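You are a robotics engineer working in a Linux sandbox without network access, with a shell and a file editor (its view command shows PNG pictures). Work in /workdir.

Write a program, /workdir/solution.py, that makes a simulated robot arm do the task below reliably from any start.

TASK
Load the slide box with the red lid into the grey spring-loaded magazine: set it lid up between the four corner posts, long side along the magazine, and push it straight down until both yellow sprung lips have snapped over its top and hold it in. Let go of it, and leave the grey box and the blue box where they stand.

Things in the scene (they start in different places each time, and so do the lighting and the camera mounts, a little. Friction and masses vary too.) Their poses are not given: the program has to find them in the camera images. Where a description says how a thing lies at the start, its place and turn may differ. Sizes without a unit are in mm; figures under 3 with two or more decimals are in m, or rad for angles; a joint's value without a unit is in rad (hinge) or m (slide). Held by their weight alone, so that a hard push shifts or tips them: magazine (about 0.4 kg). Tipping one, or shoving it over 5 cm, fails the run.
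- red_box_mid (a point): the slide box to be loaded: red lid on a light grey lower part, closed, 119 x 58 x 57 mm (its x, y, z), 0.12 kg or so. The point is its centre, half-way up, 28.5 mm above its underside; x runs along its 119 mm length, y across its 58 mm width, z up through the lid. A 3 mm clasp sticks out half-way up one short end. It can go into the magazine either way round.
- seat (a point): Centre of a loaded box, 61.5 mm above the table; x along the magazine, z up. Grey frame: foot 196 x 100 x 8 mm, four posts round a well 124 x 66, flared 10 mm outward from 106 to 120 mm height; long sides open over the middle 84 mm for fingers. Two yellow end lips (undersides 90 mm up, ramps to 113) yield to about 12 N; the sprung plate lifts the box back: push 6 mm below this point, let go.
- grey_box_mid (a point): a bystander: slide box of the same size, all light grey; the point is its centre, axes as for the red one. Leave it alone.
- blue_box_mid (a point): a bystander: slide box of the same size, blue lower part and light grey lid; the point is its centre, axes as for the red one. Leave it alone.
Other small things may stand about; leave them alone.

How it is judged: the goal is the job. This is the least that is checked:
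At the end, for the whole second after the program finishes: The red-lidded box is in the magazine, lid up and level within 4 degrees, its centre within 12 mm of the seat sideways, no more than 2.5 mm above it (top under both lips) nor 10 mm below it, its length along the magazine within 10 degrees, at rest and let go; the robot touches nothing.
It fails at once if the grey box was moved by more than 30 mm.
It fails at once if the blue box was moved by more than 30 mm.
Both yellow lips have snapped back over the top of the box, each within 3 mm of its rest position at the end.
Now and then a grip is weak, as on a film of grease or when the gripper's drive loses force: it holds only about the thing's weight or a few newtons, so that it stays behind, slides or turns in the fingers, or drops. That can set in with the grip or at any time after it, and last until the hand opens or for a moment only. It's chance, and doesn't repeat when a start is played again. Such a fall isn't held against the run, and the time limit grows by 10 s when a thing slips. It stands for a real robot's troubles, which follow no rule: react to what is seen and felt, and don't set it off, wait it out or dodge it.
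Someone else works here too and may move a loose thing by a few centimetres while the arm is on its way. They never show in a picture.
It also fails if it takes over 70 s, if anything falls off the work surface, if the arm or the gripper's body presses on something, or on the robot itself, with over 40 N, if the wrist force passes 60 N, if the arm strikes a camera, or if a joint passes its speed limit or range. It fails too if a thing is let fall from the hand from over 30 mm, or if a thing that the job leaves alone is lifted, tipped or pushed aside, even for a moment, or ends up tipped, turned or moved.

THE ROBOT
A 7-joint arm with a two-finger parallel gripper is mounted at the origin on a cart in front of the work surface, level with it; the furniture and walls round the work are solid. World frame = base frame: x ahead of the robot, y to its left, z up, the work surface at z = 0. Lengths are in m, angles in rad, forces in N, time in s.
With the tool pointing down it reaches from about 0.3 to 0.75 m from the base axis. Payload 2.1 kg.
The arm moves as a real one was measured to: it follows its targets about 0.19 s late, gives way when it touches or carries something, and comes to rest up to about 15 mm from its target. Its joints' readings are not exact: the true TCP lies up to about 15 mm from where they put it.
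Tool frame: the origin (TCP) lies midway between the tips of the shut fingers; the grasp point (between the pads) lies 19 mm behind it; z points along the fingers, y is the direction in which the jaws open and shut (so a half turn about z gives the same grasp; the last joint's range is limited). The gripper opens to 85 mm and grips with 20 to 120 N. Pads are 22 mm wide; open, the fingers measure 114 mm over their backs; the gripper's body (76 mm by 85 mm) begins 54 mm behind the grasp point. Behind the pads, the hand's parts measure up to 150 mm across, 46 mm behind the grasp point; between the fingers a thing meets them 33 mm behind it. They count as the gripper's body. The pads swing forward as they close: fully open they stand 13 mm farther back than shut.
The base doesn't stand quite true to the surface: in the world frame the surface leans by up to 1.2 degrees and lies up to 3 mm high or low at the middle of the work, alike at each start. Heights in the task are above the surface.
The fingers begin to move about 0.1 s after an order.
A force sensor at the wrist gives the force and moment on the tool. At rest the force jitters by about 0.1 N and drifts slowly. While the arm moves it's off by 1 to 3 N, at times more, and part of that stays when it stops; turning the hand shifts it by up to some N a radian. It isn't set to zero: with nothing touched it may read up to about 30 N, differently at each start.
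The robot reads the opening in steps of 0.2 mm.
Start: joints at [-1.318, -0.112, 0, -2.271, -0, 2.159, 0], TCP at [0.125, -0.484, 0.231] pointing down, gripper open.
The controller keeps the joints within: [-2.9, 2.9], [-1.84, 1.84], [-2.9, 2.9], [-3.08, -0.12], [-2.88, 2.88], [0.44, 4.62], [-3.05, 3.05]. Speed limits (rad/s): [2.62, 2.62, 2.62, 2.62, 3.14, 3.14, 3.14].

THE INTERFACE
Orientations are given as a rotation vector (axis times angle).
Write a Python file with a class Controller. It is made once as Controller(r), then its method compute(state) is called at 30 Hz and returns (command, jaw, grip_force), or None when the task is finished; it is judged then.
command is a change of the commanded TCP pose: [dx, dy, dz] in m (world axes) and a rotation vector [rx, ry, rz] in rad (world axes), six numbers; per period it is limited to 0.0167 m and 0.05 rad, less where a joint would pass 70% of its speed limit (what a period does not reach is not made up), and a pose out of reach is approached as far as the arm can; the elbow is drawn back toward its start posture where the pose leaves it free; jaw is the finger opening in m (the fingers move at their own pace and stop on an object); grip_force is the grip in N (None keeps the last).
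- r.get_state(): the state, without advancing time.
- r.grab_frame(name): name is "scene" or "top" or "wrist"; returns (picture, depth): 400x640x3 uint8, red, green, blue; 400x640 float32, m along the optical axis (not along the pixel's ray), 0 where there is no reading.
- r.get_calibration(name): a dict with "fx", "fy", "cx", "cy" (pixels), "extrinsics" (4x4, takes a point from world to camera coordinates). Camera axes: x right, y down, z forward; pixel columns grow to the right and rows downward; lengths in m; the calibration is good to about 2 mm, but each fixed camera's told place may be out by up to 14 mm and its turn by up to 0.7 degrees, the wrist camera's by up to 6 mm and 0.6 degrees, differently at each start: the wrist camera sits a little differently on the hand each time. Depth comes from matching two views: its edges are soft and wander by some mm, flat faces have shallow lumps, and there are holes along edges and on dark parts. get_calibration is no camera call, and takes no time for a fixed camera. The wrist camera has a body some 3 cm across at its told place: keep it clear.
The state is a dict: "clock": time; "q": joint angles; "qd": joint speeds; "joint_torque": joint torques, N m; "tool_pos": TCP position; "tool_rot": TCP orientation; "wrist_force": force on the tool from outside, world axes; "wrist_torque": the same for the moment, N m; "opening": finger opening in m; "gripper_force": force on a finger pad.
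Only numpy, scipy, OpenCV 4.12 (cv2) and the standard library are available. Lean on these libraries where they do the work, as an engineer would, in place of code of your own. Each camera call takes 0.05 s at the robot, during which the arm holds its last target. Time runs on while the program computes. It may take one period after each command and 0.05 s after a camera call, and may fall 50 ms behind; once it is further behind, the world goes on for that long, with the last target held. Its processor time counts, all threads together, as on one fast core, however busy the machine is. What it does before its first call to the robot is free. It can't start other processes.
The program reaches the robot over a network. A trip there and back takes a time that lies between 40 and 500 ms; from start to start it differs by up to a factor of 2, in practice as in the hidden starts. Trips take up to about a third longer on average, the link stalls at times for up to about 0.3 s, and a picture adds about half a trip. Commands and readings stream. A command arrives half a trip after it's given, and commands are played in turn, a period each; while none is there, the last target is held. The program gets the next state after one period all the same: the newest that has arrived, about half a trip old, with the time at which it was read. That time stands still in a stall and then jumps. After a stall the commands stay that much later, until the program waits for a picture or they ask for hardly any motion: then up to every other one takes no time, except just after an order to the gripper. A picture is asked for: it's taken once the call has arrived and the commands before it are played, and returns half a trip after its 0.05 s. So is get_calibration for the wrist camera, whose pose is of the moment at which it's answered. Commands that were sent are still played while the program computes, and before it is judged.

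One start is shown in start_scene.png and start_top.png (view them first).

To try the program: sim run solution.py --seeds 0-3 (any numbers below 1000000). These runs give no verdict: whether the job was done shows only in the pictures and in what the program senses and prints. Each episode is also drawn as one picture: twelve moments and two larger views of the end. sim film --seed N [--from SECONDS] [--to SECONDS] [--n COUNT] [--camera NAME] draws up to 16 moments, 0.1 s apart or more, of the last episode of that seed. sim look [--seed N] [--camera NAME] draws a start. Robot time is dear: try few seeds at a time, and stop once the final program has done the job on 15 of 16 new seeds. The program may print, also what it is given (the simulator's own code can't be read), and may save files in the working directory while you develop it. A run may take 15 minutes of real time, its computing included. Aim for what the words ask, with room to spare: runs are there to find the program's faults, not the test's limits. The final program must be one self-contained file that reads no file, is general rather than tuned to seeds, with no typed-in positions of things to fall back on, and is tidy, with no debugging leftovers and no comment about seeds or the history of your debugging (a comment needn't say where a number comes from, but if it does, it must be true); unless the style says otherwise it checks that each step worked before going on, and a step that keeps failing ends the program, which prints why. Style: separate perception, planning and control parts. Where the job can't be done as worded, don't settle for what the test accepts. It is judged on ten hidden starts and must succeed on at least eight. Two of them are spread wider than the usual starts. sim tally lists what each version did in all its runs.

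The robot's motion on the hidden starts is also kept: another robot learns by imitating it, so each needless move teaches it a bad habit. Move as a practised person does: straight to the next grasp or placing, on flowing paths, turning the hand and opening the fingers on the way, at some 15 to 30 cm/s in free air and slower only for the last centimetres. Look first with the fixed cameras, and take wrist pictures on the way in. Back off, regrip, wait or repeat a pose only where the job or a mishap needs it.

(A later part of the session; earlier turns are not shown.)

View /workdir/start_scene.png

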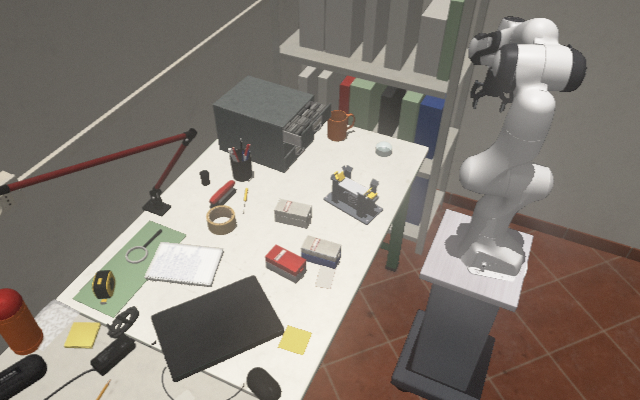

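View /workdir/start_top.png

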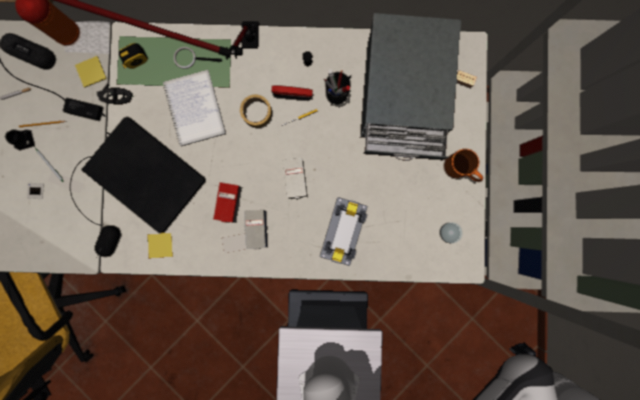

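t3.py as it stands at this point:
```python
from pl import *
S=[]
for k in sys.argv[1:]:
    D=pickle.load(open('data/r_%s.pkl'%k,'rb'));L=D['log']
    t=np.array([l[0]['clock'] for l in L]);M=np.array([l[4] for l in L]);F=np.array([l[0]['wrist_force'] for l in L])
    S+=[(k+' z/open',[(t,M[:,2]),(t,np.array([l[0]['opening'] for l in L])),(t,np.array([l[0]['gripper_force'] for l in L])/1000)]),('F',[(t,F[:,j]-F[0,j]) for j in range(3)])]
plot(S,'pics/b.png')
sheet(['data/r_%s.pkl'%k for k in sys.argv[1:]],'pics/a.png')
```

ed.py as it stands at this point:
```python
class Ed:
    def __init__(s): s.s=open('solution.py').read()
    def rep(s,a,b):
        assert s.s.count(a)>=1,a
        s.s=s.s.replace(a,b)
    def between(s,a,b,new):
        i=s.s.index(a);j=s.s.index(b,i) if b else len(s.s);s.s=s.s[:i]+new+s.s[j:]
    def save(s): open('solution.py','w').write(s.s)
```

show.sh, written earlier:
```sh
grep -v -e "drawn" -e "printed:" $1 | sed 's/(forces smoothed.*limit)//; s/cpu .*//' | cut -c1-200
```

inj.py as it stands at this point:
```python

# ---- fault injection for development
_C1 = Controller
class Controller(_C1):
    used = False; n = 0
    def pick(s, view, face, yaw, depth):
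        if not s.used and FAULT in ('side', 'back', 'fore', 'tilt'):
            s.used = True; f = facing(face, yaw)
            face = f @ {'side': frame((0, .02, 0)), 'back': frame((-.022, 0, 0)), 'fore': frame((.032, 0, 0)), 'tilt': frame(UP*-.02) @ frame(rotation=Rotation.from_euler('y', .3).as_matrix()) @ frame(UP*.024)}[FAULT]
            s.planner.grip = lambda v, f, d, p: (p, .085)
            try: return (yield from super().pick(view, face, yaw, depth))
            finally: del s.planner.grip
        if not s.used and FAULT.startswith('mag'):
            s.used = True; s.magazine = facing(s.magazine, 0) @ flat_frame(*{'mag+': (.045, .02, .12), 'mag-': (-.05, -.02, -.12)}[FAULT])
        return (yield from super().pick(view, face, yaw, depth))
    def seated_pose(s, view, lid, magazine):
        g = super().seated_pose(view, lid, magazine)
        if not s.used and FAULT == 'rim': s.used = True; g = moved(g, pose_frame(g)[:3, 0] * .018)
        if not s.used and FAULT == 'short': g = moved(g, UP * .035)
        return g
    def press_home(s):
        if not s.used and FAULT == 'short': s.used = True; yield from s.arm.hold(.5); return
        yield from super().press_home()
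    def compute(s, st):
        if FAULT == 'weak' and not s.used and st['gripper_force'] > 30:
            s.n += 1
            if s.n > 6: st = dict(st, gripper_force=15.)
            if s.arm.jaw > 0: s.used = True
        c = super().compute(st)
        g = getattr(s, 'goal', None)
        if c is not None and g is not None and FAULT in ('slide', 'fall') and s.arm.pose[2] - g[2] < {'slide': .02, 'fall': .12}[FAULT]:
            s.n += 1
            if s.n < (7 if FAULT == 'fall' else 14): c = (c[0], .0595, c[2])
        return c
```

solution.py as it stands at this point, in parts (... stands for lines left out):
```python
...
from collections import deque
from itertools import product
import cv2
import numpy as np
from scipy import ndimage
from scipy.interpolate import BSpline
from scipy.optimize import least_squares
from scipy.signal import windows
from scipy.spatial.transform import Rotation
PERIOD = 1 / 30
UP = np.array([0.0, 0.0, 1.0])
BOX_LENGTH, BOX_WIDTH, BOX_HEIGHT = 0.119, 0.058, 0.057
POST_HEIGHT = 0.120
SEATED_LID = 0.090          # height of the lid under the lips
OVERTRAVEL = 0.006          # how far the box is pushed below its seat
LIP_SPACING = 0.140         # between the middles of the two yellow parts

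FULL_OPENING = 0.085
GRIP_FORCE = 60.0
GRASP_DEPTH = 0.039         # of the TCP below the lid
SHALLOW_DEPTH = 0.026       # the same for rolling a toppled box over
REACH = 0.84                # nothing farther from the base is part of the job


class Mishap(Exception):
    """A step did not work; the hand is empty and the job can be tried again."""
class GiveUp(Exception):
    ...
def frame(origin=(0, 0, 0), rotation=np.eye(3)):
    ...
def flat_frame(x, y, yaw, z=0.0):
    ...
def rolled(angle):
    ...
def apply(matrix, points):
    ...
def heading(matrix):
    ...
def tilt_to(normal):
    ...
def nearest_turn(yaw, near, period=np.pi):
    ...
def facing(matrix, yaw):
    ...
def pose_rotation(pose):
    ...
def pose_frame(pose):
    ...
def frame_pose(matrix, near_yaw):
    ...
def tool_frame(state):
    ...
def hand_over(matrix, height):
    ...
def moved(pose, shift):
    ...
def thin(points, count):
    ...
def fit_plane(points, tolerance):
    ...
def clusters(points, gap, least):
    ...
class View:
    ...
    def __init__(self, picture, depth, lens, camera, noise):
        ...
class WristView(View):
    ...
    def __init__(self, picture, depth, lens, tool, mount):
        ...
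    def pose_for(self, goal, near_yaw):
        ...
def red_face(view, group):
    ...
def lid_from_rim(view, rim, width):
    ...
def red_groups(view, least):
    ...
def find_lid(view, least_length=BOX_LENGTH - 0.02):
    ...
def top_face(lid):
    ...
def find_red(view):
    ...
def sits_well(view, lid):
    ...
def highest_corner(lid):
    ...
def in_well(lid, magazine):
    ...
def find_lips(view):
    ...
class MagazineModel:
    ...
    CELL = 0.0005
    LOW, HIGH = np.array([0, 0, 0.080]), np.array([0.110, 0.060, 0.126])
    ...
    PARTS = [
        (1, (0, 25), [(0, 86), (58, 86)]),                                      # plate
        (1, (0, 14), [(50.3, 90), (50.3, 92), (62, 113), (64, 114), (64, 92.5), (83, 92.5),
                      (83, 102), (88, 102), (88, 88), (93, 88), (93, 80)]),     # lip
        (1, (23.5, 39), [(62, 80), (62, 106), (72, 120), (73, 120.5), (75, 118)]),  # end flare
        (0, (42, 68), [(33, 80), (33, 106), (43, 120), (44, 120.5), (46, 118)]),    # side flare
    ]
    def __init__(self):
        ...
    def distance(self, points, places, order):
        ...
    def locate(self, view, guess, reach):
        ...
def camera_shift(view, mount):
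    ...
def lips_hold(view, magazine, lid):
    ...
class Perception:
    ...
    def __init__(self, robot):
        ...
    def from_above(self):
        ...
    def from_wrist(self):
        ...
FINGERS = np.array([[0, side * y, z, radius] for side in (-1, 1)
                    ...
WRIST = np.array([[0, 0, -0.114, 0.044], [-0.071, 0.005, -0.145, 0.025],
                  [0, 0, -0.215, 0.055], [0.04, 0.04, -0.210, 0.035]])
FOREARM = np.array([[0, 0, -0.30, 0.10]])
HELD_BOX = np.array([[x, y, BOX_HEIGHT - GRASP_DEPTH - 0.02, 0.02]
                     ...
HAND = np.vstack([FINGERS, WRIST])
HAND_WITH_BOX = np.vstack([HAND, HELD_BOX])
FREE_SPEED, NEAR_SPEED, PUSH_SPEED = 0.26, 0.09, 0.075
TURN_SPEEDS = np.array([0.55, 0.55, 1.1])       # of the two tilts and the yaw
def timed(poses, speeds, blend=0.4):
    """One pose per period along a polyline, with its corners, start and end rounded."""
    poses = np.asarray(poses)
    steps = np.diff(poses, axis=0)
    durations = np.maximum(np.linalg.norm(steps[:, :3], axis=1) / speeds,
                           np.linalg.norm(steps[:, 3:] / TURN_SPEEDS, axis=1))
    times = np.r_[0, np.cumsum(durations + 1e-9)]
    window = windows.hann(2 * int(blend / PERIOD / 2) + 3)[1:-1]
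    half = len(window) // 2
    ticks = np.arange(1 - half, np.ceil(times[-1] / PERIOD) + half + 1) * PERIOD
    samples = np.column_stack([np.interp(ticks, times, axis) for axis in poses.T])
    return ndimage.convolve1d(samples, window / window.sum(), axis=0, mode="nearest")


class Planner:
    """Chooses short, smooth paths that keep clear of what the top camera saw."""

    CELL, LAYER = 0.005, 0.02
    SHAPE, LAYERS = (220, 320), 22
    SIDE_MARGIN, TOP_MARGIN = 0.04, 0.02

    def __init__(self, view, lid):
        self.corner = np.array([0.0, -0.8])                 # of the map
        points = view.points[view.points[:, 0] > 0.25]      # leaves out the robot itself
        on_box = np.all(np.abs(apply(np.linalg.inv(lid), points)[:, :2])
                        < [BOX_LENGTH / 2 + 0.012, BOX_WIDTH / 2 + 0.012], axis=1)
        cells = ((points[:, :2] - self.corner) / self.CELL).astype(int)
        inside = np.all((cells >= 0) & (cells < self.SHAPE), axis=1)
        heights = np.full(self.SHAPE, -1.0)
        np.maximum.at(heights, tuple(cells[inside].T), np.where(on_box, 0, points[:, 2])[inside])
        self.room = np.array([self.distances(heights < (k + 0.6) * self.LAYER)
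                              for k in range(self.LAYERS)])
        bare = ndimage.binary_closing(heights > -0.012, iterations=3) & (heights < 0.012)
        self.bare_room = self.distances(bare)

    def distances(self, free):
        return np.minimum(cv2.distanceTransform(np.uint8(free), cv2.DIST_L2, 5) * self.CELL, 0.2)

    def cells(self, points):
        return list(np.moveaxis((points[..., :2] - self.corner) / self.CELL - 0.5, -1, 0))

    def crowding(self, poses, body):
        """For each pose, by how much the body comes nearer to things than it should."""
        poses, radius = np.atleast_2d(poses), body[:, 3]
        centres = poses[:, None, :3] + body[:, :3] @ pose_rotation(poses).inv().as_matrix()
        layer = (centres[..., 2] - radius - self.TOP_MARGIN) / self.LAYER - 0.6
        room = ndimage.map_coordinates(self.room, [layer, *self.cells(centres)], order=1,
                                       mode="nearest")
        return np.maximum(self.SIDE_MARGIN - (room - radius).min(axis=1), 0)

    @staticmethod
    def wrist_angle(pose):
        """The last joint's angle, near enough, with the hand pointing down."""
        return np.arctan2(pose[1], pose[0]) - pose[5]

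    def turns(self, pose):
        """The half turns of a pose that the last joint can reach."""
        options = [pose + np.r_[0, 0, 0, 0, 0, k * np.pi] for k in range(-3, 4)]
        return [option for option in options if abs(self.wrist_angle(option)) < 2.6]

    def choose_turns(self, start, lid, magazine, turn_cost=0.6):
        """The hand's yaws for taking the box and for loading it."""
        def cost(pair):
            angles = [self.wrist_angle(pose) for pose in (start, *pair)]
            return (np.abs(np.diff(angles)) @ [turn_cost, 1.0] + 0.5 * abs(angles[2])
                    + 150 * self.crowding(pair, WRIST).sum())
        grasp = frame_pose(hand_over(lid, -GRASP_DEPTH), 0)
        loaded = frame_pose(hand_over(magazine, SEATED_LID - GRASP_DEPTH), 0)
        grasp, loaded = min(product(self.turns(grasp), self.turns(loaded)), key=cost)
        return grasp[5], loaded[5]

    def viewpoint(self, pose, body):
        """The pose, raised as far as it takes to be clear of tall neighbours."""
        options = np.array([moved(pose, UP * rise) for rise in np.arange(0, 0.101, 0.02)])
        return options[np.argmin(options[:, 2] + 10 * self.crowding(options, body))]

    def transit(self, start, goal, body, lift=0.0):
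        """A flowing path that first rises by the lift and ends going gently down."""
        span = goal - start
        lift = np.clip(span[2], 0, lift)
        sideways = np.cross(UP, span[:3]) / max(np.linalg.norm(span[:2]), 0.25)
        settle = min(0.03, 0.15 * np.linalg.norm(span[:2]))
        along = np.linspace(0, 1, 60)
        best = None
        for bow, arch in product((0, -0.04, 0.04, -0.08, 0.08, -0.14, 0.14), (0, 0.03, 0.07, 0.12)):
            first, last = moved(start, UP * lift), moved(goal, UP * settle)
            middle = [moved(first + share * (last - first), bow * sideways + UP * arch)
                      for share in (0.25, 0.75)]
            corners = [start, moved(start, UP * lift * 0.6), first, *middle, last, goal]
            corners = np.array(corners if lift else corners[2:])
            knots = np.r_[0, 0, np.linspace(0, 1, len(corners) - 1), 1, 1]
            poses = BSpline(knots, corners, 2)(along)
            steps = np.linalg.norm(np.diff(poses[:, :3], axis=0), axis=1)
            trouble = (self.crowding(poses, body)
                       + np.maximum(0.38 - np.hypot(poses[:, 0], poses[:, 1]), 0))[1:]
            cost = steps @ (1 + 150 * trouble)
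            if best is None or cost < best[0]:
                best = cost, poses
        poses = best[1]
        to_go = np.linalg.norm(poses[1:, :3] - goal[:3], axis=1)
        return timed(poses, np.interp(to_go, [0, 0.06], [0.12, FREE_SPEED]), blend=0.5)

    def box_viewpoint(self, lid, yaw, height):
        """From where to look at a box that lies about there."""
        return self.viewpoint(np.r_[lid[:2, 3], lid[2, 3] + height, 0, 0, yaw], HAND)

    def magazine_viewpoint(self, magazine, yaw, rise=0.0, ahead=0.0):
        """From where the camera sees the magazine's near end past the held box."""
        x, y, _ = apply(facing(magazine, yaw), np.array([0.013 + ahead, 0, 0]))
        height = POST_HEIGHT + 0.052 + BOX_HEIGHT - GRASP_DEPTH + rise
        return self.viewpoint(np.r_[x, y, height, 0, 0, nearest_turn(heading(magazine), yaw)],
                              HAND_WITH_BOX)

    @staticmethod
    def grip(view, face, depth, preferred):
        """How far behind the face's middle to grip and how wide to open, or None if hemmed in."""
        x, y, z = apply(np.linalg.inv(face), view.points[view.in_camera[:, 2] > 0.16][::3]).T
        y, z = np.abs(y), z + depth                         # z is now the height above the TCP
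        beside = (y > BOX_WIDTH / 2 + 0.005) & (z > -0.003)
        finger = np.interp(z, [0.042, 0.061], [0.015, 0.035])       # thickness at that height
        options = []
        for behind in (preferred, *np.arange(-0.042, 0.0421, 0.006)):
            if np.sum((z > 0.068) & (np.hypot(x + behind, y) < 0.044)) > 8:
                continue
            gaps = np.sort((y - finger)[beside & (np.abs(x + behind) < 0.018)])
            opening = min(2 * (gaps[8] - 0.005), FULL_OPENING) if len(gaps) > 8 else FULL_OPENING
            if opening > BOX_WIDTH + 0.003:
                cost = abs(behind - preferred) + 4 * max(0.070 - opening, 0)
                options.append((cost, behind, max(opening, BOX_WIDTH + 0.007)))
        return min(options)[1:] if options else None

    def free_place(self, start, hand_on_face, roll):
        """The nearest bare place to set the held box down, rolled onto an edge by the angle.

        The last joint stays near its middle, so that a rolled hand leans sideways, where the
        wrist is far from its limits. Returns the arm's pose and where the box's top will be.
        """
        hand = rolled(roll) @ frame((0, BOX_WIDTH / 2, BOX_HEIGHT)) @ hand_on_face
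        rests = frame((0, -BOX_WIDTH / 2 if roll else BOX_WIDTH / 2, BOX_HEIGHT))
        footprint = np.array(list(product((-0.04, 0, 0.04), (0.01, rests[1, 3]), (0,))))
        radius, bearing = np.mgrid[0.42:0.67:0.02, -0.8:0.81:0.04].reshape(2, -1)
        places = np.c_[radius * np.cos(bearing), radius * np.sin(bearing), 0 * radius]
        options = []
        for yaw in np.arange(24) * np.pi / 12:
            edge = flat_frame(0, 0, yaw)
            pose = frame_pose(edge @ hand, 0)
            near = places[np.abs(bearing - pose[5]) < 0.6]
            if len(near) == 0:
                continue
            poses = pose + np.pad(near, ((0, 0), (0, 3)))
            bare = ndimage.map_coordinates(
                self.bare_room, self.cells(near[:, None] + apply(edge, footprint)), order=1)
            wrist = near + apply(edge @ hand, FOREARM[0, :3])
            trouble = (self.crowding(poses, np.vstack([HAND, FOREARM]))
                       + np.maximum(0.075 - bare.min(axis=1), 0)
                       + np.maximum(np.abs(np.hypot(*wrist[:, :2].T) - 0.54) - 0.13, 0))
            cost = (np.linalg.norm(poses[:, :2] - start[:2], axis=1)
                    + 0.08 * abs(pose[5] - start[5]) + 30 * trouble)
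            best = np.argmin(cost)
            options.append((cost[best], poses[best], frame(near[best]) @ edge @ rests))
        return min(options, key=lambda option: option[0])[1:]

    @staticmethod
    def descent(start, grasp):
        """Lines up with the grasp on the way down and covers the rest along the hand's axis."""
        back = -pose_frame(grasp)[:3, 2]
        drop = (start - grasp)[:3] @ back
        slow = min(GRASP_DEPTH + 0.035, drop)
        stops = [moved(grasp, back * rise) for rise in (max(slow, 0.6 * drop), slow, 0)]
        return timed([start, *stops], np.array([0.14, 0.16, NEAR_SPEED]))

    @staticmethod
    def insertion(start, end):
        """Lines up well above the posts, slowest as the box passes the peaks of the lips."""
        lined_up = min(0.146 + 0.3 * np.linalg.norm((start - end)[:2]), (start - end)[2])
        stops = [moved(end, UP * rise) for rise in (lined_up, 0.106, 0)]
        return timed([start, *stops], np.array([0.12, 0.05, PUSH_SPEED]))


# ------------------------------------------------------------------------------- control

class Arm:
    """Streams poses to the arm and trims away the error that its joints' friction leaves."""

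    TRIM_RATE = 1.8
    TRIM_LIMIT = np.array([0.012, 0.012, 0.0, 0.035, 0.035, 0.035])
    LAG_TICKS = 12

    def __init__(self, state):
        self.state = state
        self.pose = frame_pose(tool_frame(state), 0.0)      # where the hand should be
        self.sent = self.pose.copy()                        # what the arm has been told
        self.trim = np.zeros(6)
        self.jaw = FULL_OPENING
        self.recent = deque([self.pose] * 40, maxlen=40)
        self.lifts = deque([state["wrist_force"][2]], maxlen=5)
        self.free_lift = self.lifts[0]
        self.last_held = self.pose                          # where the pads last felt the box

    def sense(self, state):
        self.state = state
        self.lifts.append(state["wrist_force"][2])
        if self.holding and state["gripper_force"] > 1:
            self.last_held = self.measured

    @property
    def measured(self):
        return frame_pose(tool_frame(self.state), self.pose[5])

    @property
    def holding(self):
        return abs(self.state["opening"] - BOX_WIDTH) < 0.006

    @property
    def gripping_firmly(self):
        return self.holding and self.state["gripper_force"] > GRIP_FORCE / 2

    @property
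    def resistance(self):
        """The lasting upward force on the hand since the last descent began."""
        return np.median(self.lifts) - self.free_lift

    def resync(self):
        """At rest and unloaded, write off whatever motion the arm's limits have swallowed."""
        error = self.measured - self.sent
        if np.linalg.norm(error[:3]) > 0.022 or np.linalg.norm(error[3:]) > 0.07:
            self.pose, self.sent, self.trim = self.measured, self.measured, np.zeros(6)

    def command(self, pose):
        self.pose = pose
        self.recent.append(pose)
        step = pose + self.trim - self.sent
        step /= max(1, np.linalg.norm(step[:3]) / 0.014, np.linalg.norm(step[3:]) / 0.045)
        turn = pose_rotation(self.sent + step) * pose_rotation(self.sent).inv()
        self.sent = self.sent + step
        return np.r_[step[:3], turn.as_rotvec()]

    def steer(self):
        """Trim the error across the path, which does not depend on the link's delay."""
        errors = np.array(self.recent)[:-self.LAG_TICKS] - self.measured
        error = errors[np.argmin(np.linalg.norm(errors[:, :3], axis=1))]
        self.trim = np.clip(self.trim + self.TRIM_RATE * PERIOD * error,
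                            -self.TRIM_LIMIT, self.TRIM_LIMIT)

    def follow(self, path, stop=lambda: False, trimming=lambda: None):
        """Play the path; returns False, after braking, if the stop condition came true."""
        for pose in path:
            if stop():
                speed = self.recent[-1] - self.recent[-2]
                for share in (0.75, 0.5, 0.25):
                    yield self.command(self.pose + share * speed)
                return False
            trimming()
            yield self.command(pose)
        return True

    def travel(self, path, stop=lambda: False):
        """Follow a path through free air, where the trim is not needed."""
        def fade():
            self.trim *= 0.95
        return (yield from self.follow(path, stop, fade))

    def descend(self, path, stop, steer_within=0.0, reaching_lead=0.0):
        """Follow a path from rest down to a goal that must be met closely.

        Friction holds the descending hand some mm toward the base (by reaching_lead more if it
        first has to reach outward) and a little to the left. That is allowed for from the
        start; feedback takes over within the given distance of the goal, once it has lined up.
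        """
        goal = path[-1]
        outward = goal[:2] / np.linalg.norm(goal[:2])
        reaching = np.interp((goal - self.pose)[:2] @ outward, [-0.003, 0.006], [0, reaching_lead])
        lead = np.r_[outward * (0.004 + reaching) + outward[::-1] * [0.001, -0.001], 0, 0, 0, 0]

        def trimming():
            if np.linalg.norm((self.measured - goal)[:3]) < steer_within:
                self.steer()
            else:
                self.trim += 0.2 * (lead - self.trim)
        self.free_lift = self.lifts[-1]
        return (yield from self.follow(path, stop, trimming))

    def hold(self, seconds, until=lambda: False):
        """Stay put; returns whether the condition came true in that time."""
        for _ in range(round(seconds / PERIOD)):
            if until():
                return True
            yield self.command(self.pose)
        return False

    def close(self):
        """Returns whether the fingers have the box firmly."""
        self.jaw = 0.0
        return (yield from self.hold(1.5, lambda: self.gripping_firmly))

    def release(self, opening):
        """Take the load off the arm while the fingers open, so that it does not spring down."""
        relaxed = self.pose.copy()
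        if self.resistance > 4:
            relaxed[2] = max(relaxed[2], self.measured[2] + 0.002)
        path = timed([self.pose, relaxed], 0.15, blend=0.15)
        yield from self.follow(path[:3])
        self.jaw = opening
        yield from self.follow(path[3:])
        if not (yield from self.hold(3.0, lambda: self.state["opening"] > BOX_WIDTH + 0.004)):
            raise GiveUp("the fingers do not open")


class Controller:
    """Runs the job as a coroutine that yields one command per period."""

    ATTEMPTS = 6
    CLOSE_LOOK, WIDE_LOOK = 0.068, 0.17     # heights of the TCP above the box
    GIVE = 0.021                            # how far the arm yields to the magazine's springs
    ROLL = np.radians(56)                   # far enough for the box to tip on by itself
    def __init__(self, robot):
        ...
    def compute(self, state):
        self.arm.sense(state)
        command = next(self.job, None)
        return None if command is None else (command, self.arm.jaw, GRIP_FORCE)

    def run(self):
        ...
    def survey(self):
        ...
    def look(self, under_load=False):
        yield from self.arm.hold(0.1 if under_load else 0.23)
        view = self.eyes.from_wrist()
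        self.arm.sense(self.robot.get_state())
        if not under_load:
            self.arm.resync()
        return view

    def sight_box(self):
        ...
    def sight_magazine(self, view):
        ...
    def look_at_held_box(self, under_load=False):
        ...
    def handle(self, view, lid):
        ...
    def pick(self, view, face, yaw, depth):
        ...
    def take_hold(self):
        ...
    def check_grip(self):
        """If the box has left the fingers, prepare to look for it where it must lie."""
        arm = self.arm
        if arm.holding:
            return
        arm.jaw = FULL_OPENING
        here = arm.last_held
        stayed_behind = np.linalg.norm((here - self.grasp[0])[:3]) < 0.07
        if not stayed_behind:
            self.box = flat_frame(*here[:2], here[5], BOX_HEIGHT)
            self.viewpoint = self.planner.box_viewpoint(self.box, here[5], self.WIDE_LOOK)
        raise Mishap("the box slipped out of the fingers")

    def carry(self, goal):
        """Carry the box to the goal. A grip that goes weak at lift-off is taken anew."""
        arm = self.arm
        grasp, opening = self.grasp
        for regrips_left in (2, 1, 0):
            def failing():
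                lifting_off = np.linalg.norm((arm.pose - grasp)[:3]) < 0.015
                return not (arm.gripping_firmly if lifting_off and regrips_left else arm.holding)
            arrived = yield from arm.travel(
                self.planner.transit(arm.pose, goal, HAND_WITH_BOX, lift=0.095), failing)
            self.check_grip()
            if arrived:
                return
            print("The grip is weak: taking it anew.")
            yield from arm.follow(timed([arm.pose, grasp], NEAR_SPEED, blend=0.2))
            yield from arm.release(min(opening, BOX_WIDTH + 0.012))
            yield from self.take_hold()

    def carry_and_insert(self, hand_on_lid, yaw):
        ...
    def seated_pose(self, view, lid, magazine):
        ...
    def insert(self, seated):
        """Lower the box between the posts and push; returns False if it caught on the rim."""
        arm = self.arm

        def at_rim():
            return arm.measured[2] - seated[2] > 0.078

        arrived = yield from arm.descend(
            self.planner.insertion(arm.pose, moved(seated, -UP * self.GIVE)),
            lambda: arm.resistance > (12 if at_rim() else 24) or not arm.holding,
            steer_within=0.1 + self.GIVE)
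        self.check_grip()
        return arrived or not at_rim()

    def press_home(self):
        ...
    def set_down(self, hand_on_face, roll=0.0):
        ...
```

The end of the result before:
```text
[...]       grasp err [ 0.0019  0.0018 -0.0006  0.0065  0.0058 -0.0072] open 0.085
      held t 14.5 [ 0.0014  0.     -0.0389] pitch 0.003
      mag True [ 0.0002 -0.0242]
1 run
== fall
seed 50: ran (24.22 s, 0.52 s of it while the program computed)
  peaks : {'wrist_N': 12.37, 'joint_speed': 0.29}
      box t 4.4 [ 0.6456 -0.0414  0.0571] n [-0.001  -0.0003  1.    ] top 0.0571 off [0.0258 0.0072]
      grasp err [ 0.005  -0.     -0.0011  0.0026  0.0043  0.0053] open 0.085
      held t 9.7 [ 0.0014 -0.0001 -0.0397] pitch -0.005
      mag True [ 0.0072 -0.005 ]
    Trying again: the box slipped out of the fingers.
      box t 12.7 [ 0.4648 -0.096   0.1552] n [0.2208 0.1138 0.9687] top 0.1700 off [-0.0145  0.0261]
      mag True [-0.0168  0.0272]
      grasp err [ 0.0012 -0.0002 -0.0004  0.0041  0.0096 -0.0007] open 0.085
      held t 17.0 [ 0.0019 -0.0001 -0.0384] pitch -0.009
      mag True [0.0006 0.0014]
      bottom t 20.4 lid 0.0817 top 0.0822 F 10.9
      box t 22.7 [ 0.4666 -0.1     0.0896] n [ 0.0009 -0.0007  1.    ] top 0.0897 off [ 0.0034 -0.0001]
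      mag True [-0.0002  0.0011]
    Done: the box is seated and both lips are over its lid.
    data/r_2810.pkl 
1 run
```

```bash
cd /workdir; cat > t5.py <<'E'
import pickle,glob,sys,numpy as np
n=0
for f in (['data/r_%s.pkl'%k for k in sys.argv[1:]] or sorted(glob.glob('data/r_*.pkl'))):
    L=pickle.load(open(f,'rb'))['log'];g=np.array([l[0]['gripper_force'] for l in L]);t=np.array([l[0]['clock'] for l in L]);z=np.array([l[4][2] for l in L])
    n+=np.sum((g[1:]>1)&(g[:-1]<=1));w=np.flatnonzero((g>1)&(g<.7*g.max()))
    for r in np.split(w,np.flatnonzero(np.diff(w)>1)+1):
        if len(r)>3: print(f,'t %.2f-%.2f'%(t[r[0]],t[r[-1]]),'force %.1f of %.0f'%(np.median(g[r]),g.max()),'z %.3f-%.3f'%(z[r[0]],z[r[-1]]),'after',g[r[-1]+1].round())
print(n,'grips')
E
python3 t5.py; ls pics | grep -E "_(44|50).png"; sim film --seed 50 --from 4.2 --to 9.2 --n 8 --camera scene
```

```bash
cd /workdir; python3 t3.py 2645 2810 2544
```

View /workdir/pics/b.png

View /workdir/pics/a.png

```text
data/r_1605.pkl t 7.53-11.90 force 20.8 of 91 z 0.019-0.129 after 90.0
data/r_1750.pkl t 8.01-8.43 force 15.6 of 89 z 0.017-0.046 after 0.0
data/r_1754.pkl t 13.74-14.62 force 9.9 of 87 z 0.060-0.059 after 1.0
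data/r_1754.pkl t 17.22-18.08 force 9.4 of 87 z 0.059-0.060 after 0.0
data/r_1754.pkl t 20.71-21.51 force 8.9 of 87 z 0.059-0.059 after 0.0
data/r_1754.pkl t 24.46-25.37 force 9.9 of 87 z 0.059-0.059 after 1.0
data/r_1975.pkl t 7.68-8.32 force 16.1 of 90 z 0.019-0.051 after 0.0
data/r_1975.pkl t 13.87-18.23 force 21.7 of 90 z 0.022-0.128 after 89.0
data/r_2013.pkl t 6.93-7.51 force 15.1 of 88 z 0.018-0.051 after 0.0
data/r_2400.pkl t 18.00-18.10 force 16.3 of 73 z 0.208-0.195 after 71.0
data/r_2544.pkl t 6.93-9.03 force 12.2 of 68 z 0.043-0.058 after 1.0
data/r_2748.pkl t 8.07-8.64 force 15.0 of 70 z 0.017-0.018 after 68.0
data/r_2810.pkl t 10.95-11.68 force 4.8 of 69 z 0.159-0.154 after 1.0
80 grips
film_71_44.png
film_77_50.png
picture: /workdir/pics/part_4_50.png
```

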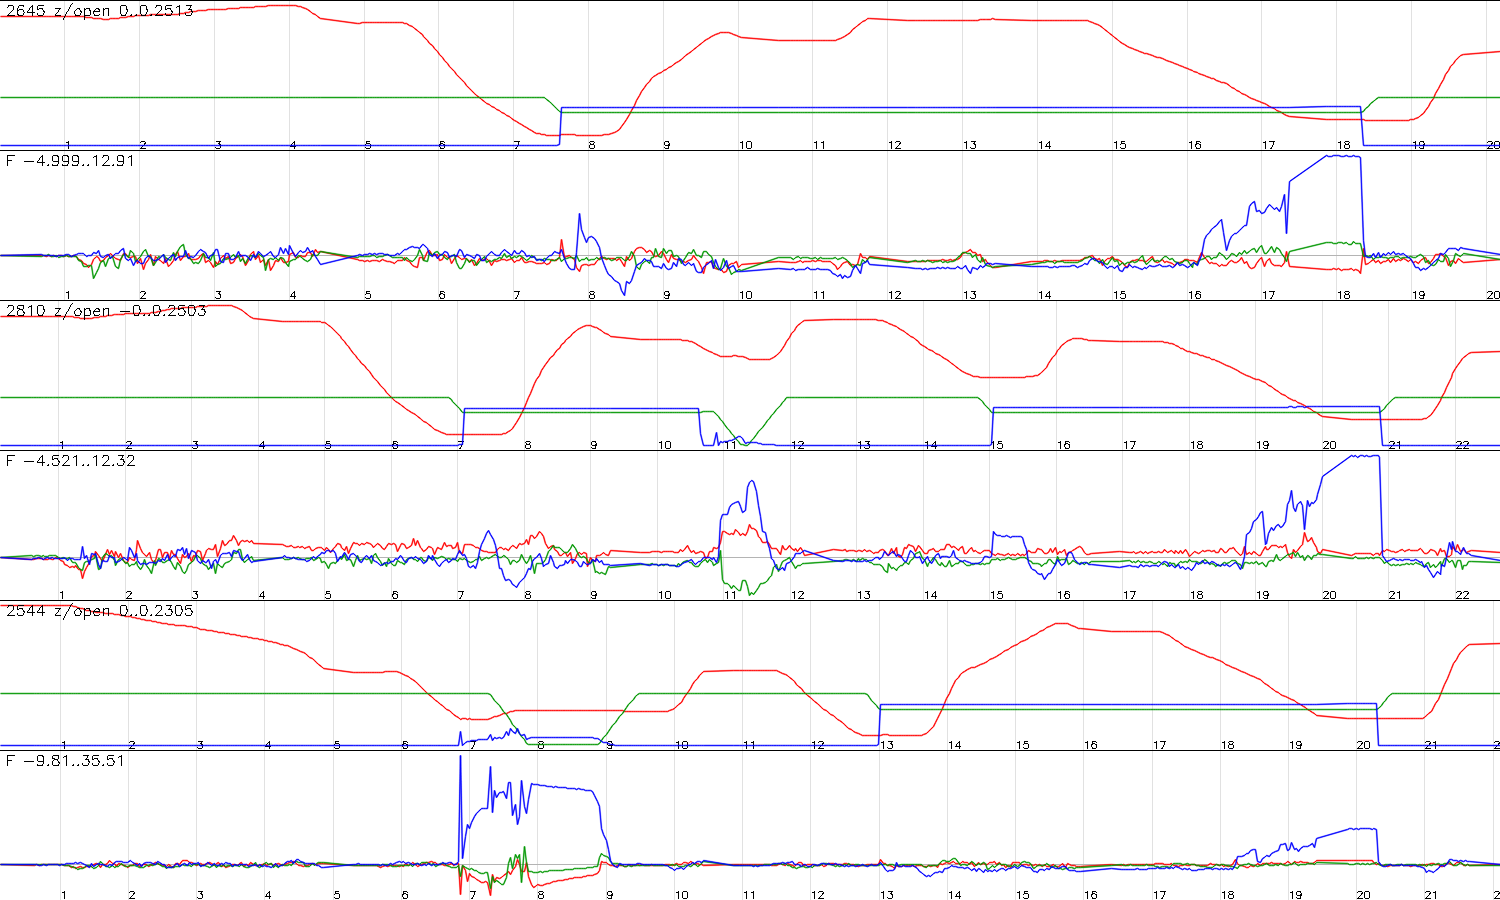

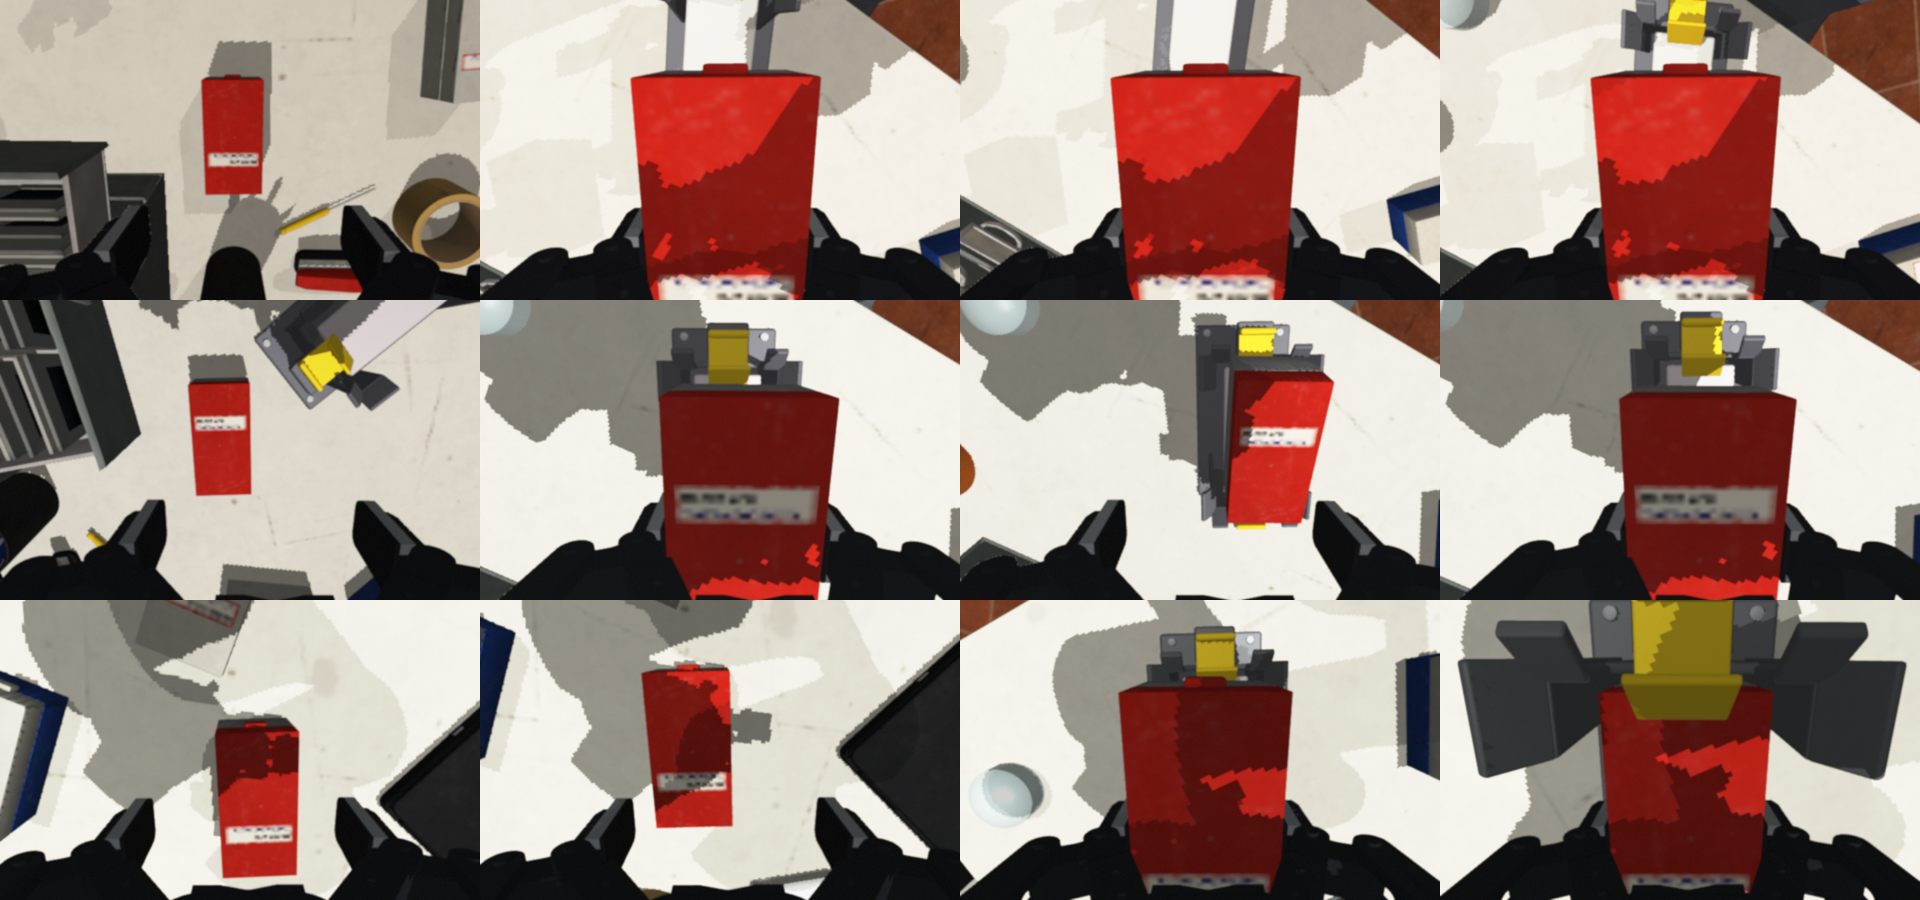

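```bash
cd /workdir; python3 - <<'EOF'
from ed import Ed
e=Ed()
e.rep("GRIP_FORCE = 60.0\n","CARRY_GRIP = 60.0\nPUSH_GRIP = 28.0            # light, in case the box slides up between the knuckles\n")
e.rep("> GRIP_FORCE / 2","> self.grip / 2")
e.rep("self.arm.jaw, GRIP_FORCE)","self.arm.jaw, self.arm.grip)")
e.rep('''        self.jaw = FULL_OPENING
        self.recent''','''        self.jaw, self.grip = FULL_OPENING, CARRY_GRIP
        self.recent''')
e.rep('''        self.jaw = 0.0
        return (yield from self.hold(1.5, lambda: self.gripping_firmly))
''','''        self.jaw, self.grip = BOX_WIDTH - 0.012, CARRY_GRIP
        yield from self.hold(1.5, lambda: self.gripping_firmly or self.resistance > 12)
        return self.gripping_firmly
''')
e.rep('''        arrived = yield from arm.descend(
            self.planner.insertion''','''        arm.grip = PUSH_GRIP
        arrived = yield from arm.descend(
            self.planner.insertion''')
e.rep('''        arm = self.arm
        for _ in range(3):
            view, lid = yield from self.look_at_held_box(under''','''        arm = self.arm
        arm.grip = PUSH_GRIP
        for _ in range(3):
            view, lid = yield from self.look_at_held_box(under''')
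e.rep('''        self.arm.sense(self.robot.get_state())
''','''        self.arm.lifts.clear()
        self.arm.sense(self.robot.get_state())
''')
e.rep("GIVE = 0.021 ","GIVE = 0.019 ")
e.rep("0.146 + 0.3","0.144 + 0.3");e.rep("(lined_up, 0.106, 0)","(lined_up, 0.104, 0)")
e.save()
EOF
sed -i 's/if s.arm.jaw > 0: s.used/if s.arm.jaw > .058: s.used/' inj.py; sed -i 's/c\[1\] == 0/c[1] < .05/' inj_drop.py
for f in slide fall side; do (cat solution.py wrap.py inj.py; echo "FAULT='$f'") > dev_$f.py; done
sim run dev_slide.py --seeds 49,51 > o.txt; sh show.sh o.txt;  sim run dev_fall.py --seeds 50 > o.txt; sh show.sh o.txt; sim run dev_side.py --seeds 52 > o.txt; sh show.sh o.txt
```

```text
seed 49: stopped at 12.90 s: the arm or the gripper's body pressed on something with over 40 N (gripper body on red_box_c5) (12.9 s, 0.24 s of it while the program computed)
  peaks : {'wrist_N': 8.74, 'joint_speed': 0.25}; upsets: ['red_box was moved 26 mm at 3.9 s']
      box t 4.9 [0.6168 0.1626 0.0572] n [-0.0003 -0.0006  1.    ] top 0.0572 off [0.0153 0.0228]
      grasp err [ 0.0025 -0.0005 -0.0005 -0.0045  0.003  -0.002 ] open 0.085
      held t 9.7 [ 0.0038 -0.0001 -0.0399] pitch -0.011
      mag True [ 0.0002 -0.025 ]
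seed 51: stopped at 13.72 s: the arm or the gripper's body pressed on something with over 40 N (gripper body on red_box_c5) (13.72 s, 0.23 s of it while the program computed)
  peaks : {'wrist_N': 9.44, 'joint_speed': 0.21}
      box t 5.3 [0.6157 0.0264 0.0569] n [-0.0013  0.001   1.    ] top 0.0570 off [ 0.0196 -0.019 ]
      grasp err [ 0.0027 -0.0003  0.0002  0.0005  0.0075 -0.0081] open 0.085
      held t 10.6 [-0.0002 -0.     -0.0392] pitch -0.010
      mag True [-0.0025 -0.012 ]
2 run
seed 50: ran (21.42 s, 0.38 s of it while the program computed)
  peaks : {'wrist_N': 15.23, 'joint_speed': 0.29}
      box t 4.4 [ 0.6457 -0.0416  0.0571] n [0.0002 0.     1.    ] top 0.0571 off [0.0259 0.0069]
      grasp err [ 0.005  -0.     -0.0011  0.0025  0.0044  0.0053] open 0.085
      held t 9.8 [ 0.0015 -0.0001 -0.0398] pitch -0.013
      mag True [ 0.0074 -0.005 ]
    Trying again: the box slipped out of the fingers.
      box t 12.7 [ 0.4867 -0.1264  0.1548] n [0.2149 0.1076 0.9707] top 0.1691 off [ 0.0073 -0.0044]
      mag True [-0.    -0.001]
      grasp err [ 0.0019 -0.0001 -0.0008  0.0043  0.0099 -0.0006] open 0.085
      bottom t 15.5 lid 0.1548 top 0.1691 F 2.2
      bottom t 17.7 lid 0.0831 top 0.0846 F 12.9
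      box t 19.9 [ 0.4874 -0.1297  0.0897] n [0.0016 0.0014 1.    ] top 0.0898 off [0.0078 0.0001]
      mag True [0.0023 0.0009]
    Done: the box is seated and both lips are over its lid.
    data/r_2957.pkl 
1 run
seed 52: ran (22.34 s, 0.26 s of it while the program computed)
  peaks : {'wrist_N': 30.34, 'joint_speed': 0.19}
      box t 5.2 [0.5613 0.2376 0.057 ] n [0.0006 0.0005 1.    ] top 0.0570 off [0.0134 0.0192]
    Trying again: the fingers did not get a firm grip.
      box t 9.3 [0.5551 0.2424 0.057 ] n [-0.0004 -0.0009  1.    ] top 0.0571 off [-0.0062  0.0048]
      mag False [0. 0.]
      grasp err [ 0.0018  0.0001 -0.0009 -0.0018  0.0066  0.001 ] open 0.085
      held t 14.9 [-0.0021 -0.0002 -0.0397] pitch -0.006
      mag True [-0.0038 -0.0085]
      bottom t 18.5 lid 0.0831 top 0.0835 F 12.3
      box t 20.8 [ 0.5405 -0.2171  0.0897] n [0.0015 0.0035 1.    ] top 0.0898 off [0.0028 0.0004]
      mag True [-0.0017  0.    ]
    Done: the box is seated and both lips are over its lid.
    data/r_2982.pkl 
1 run
```

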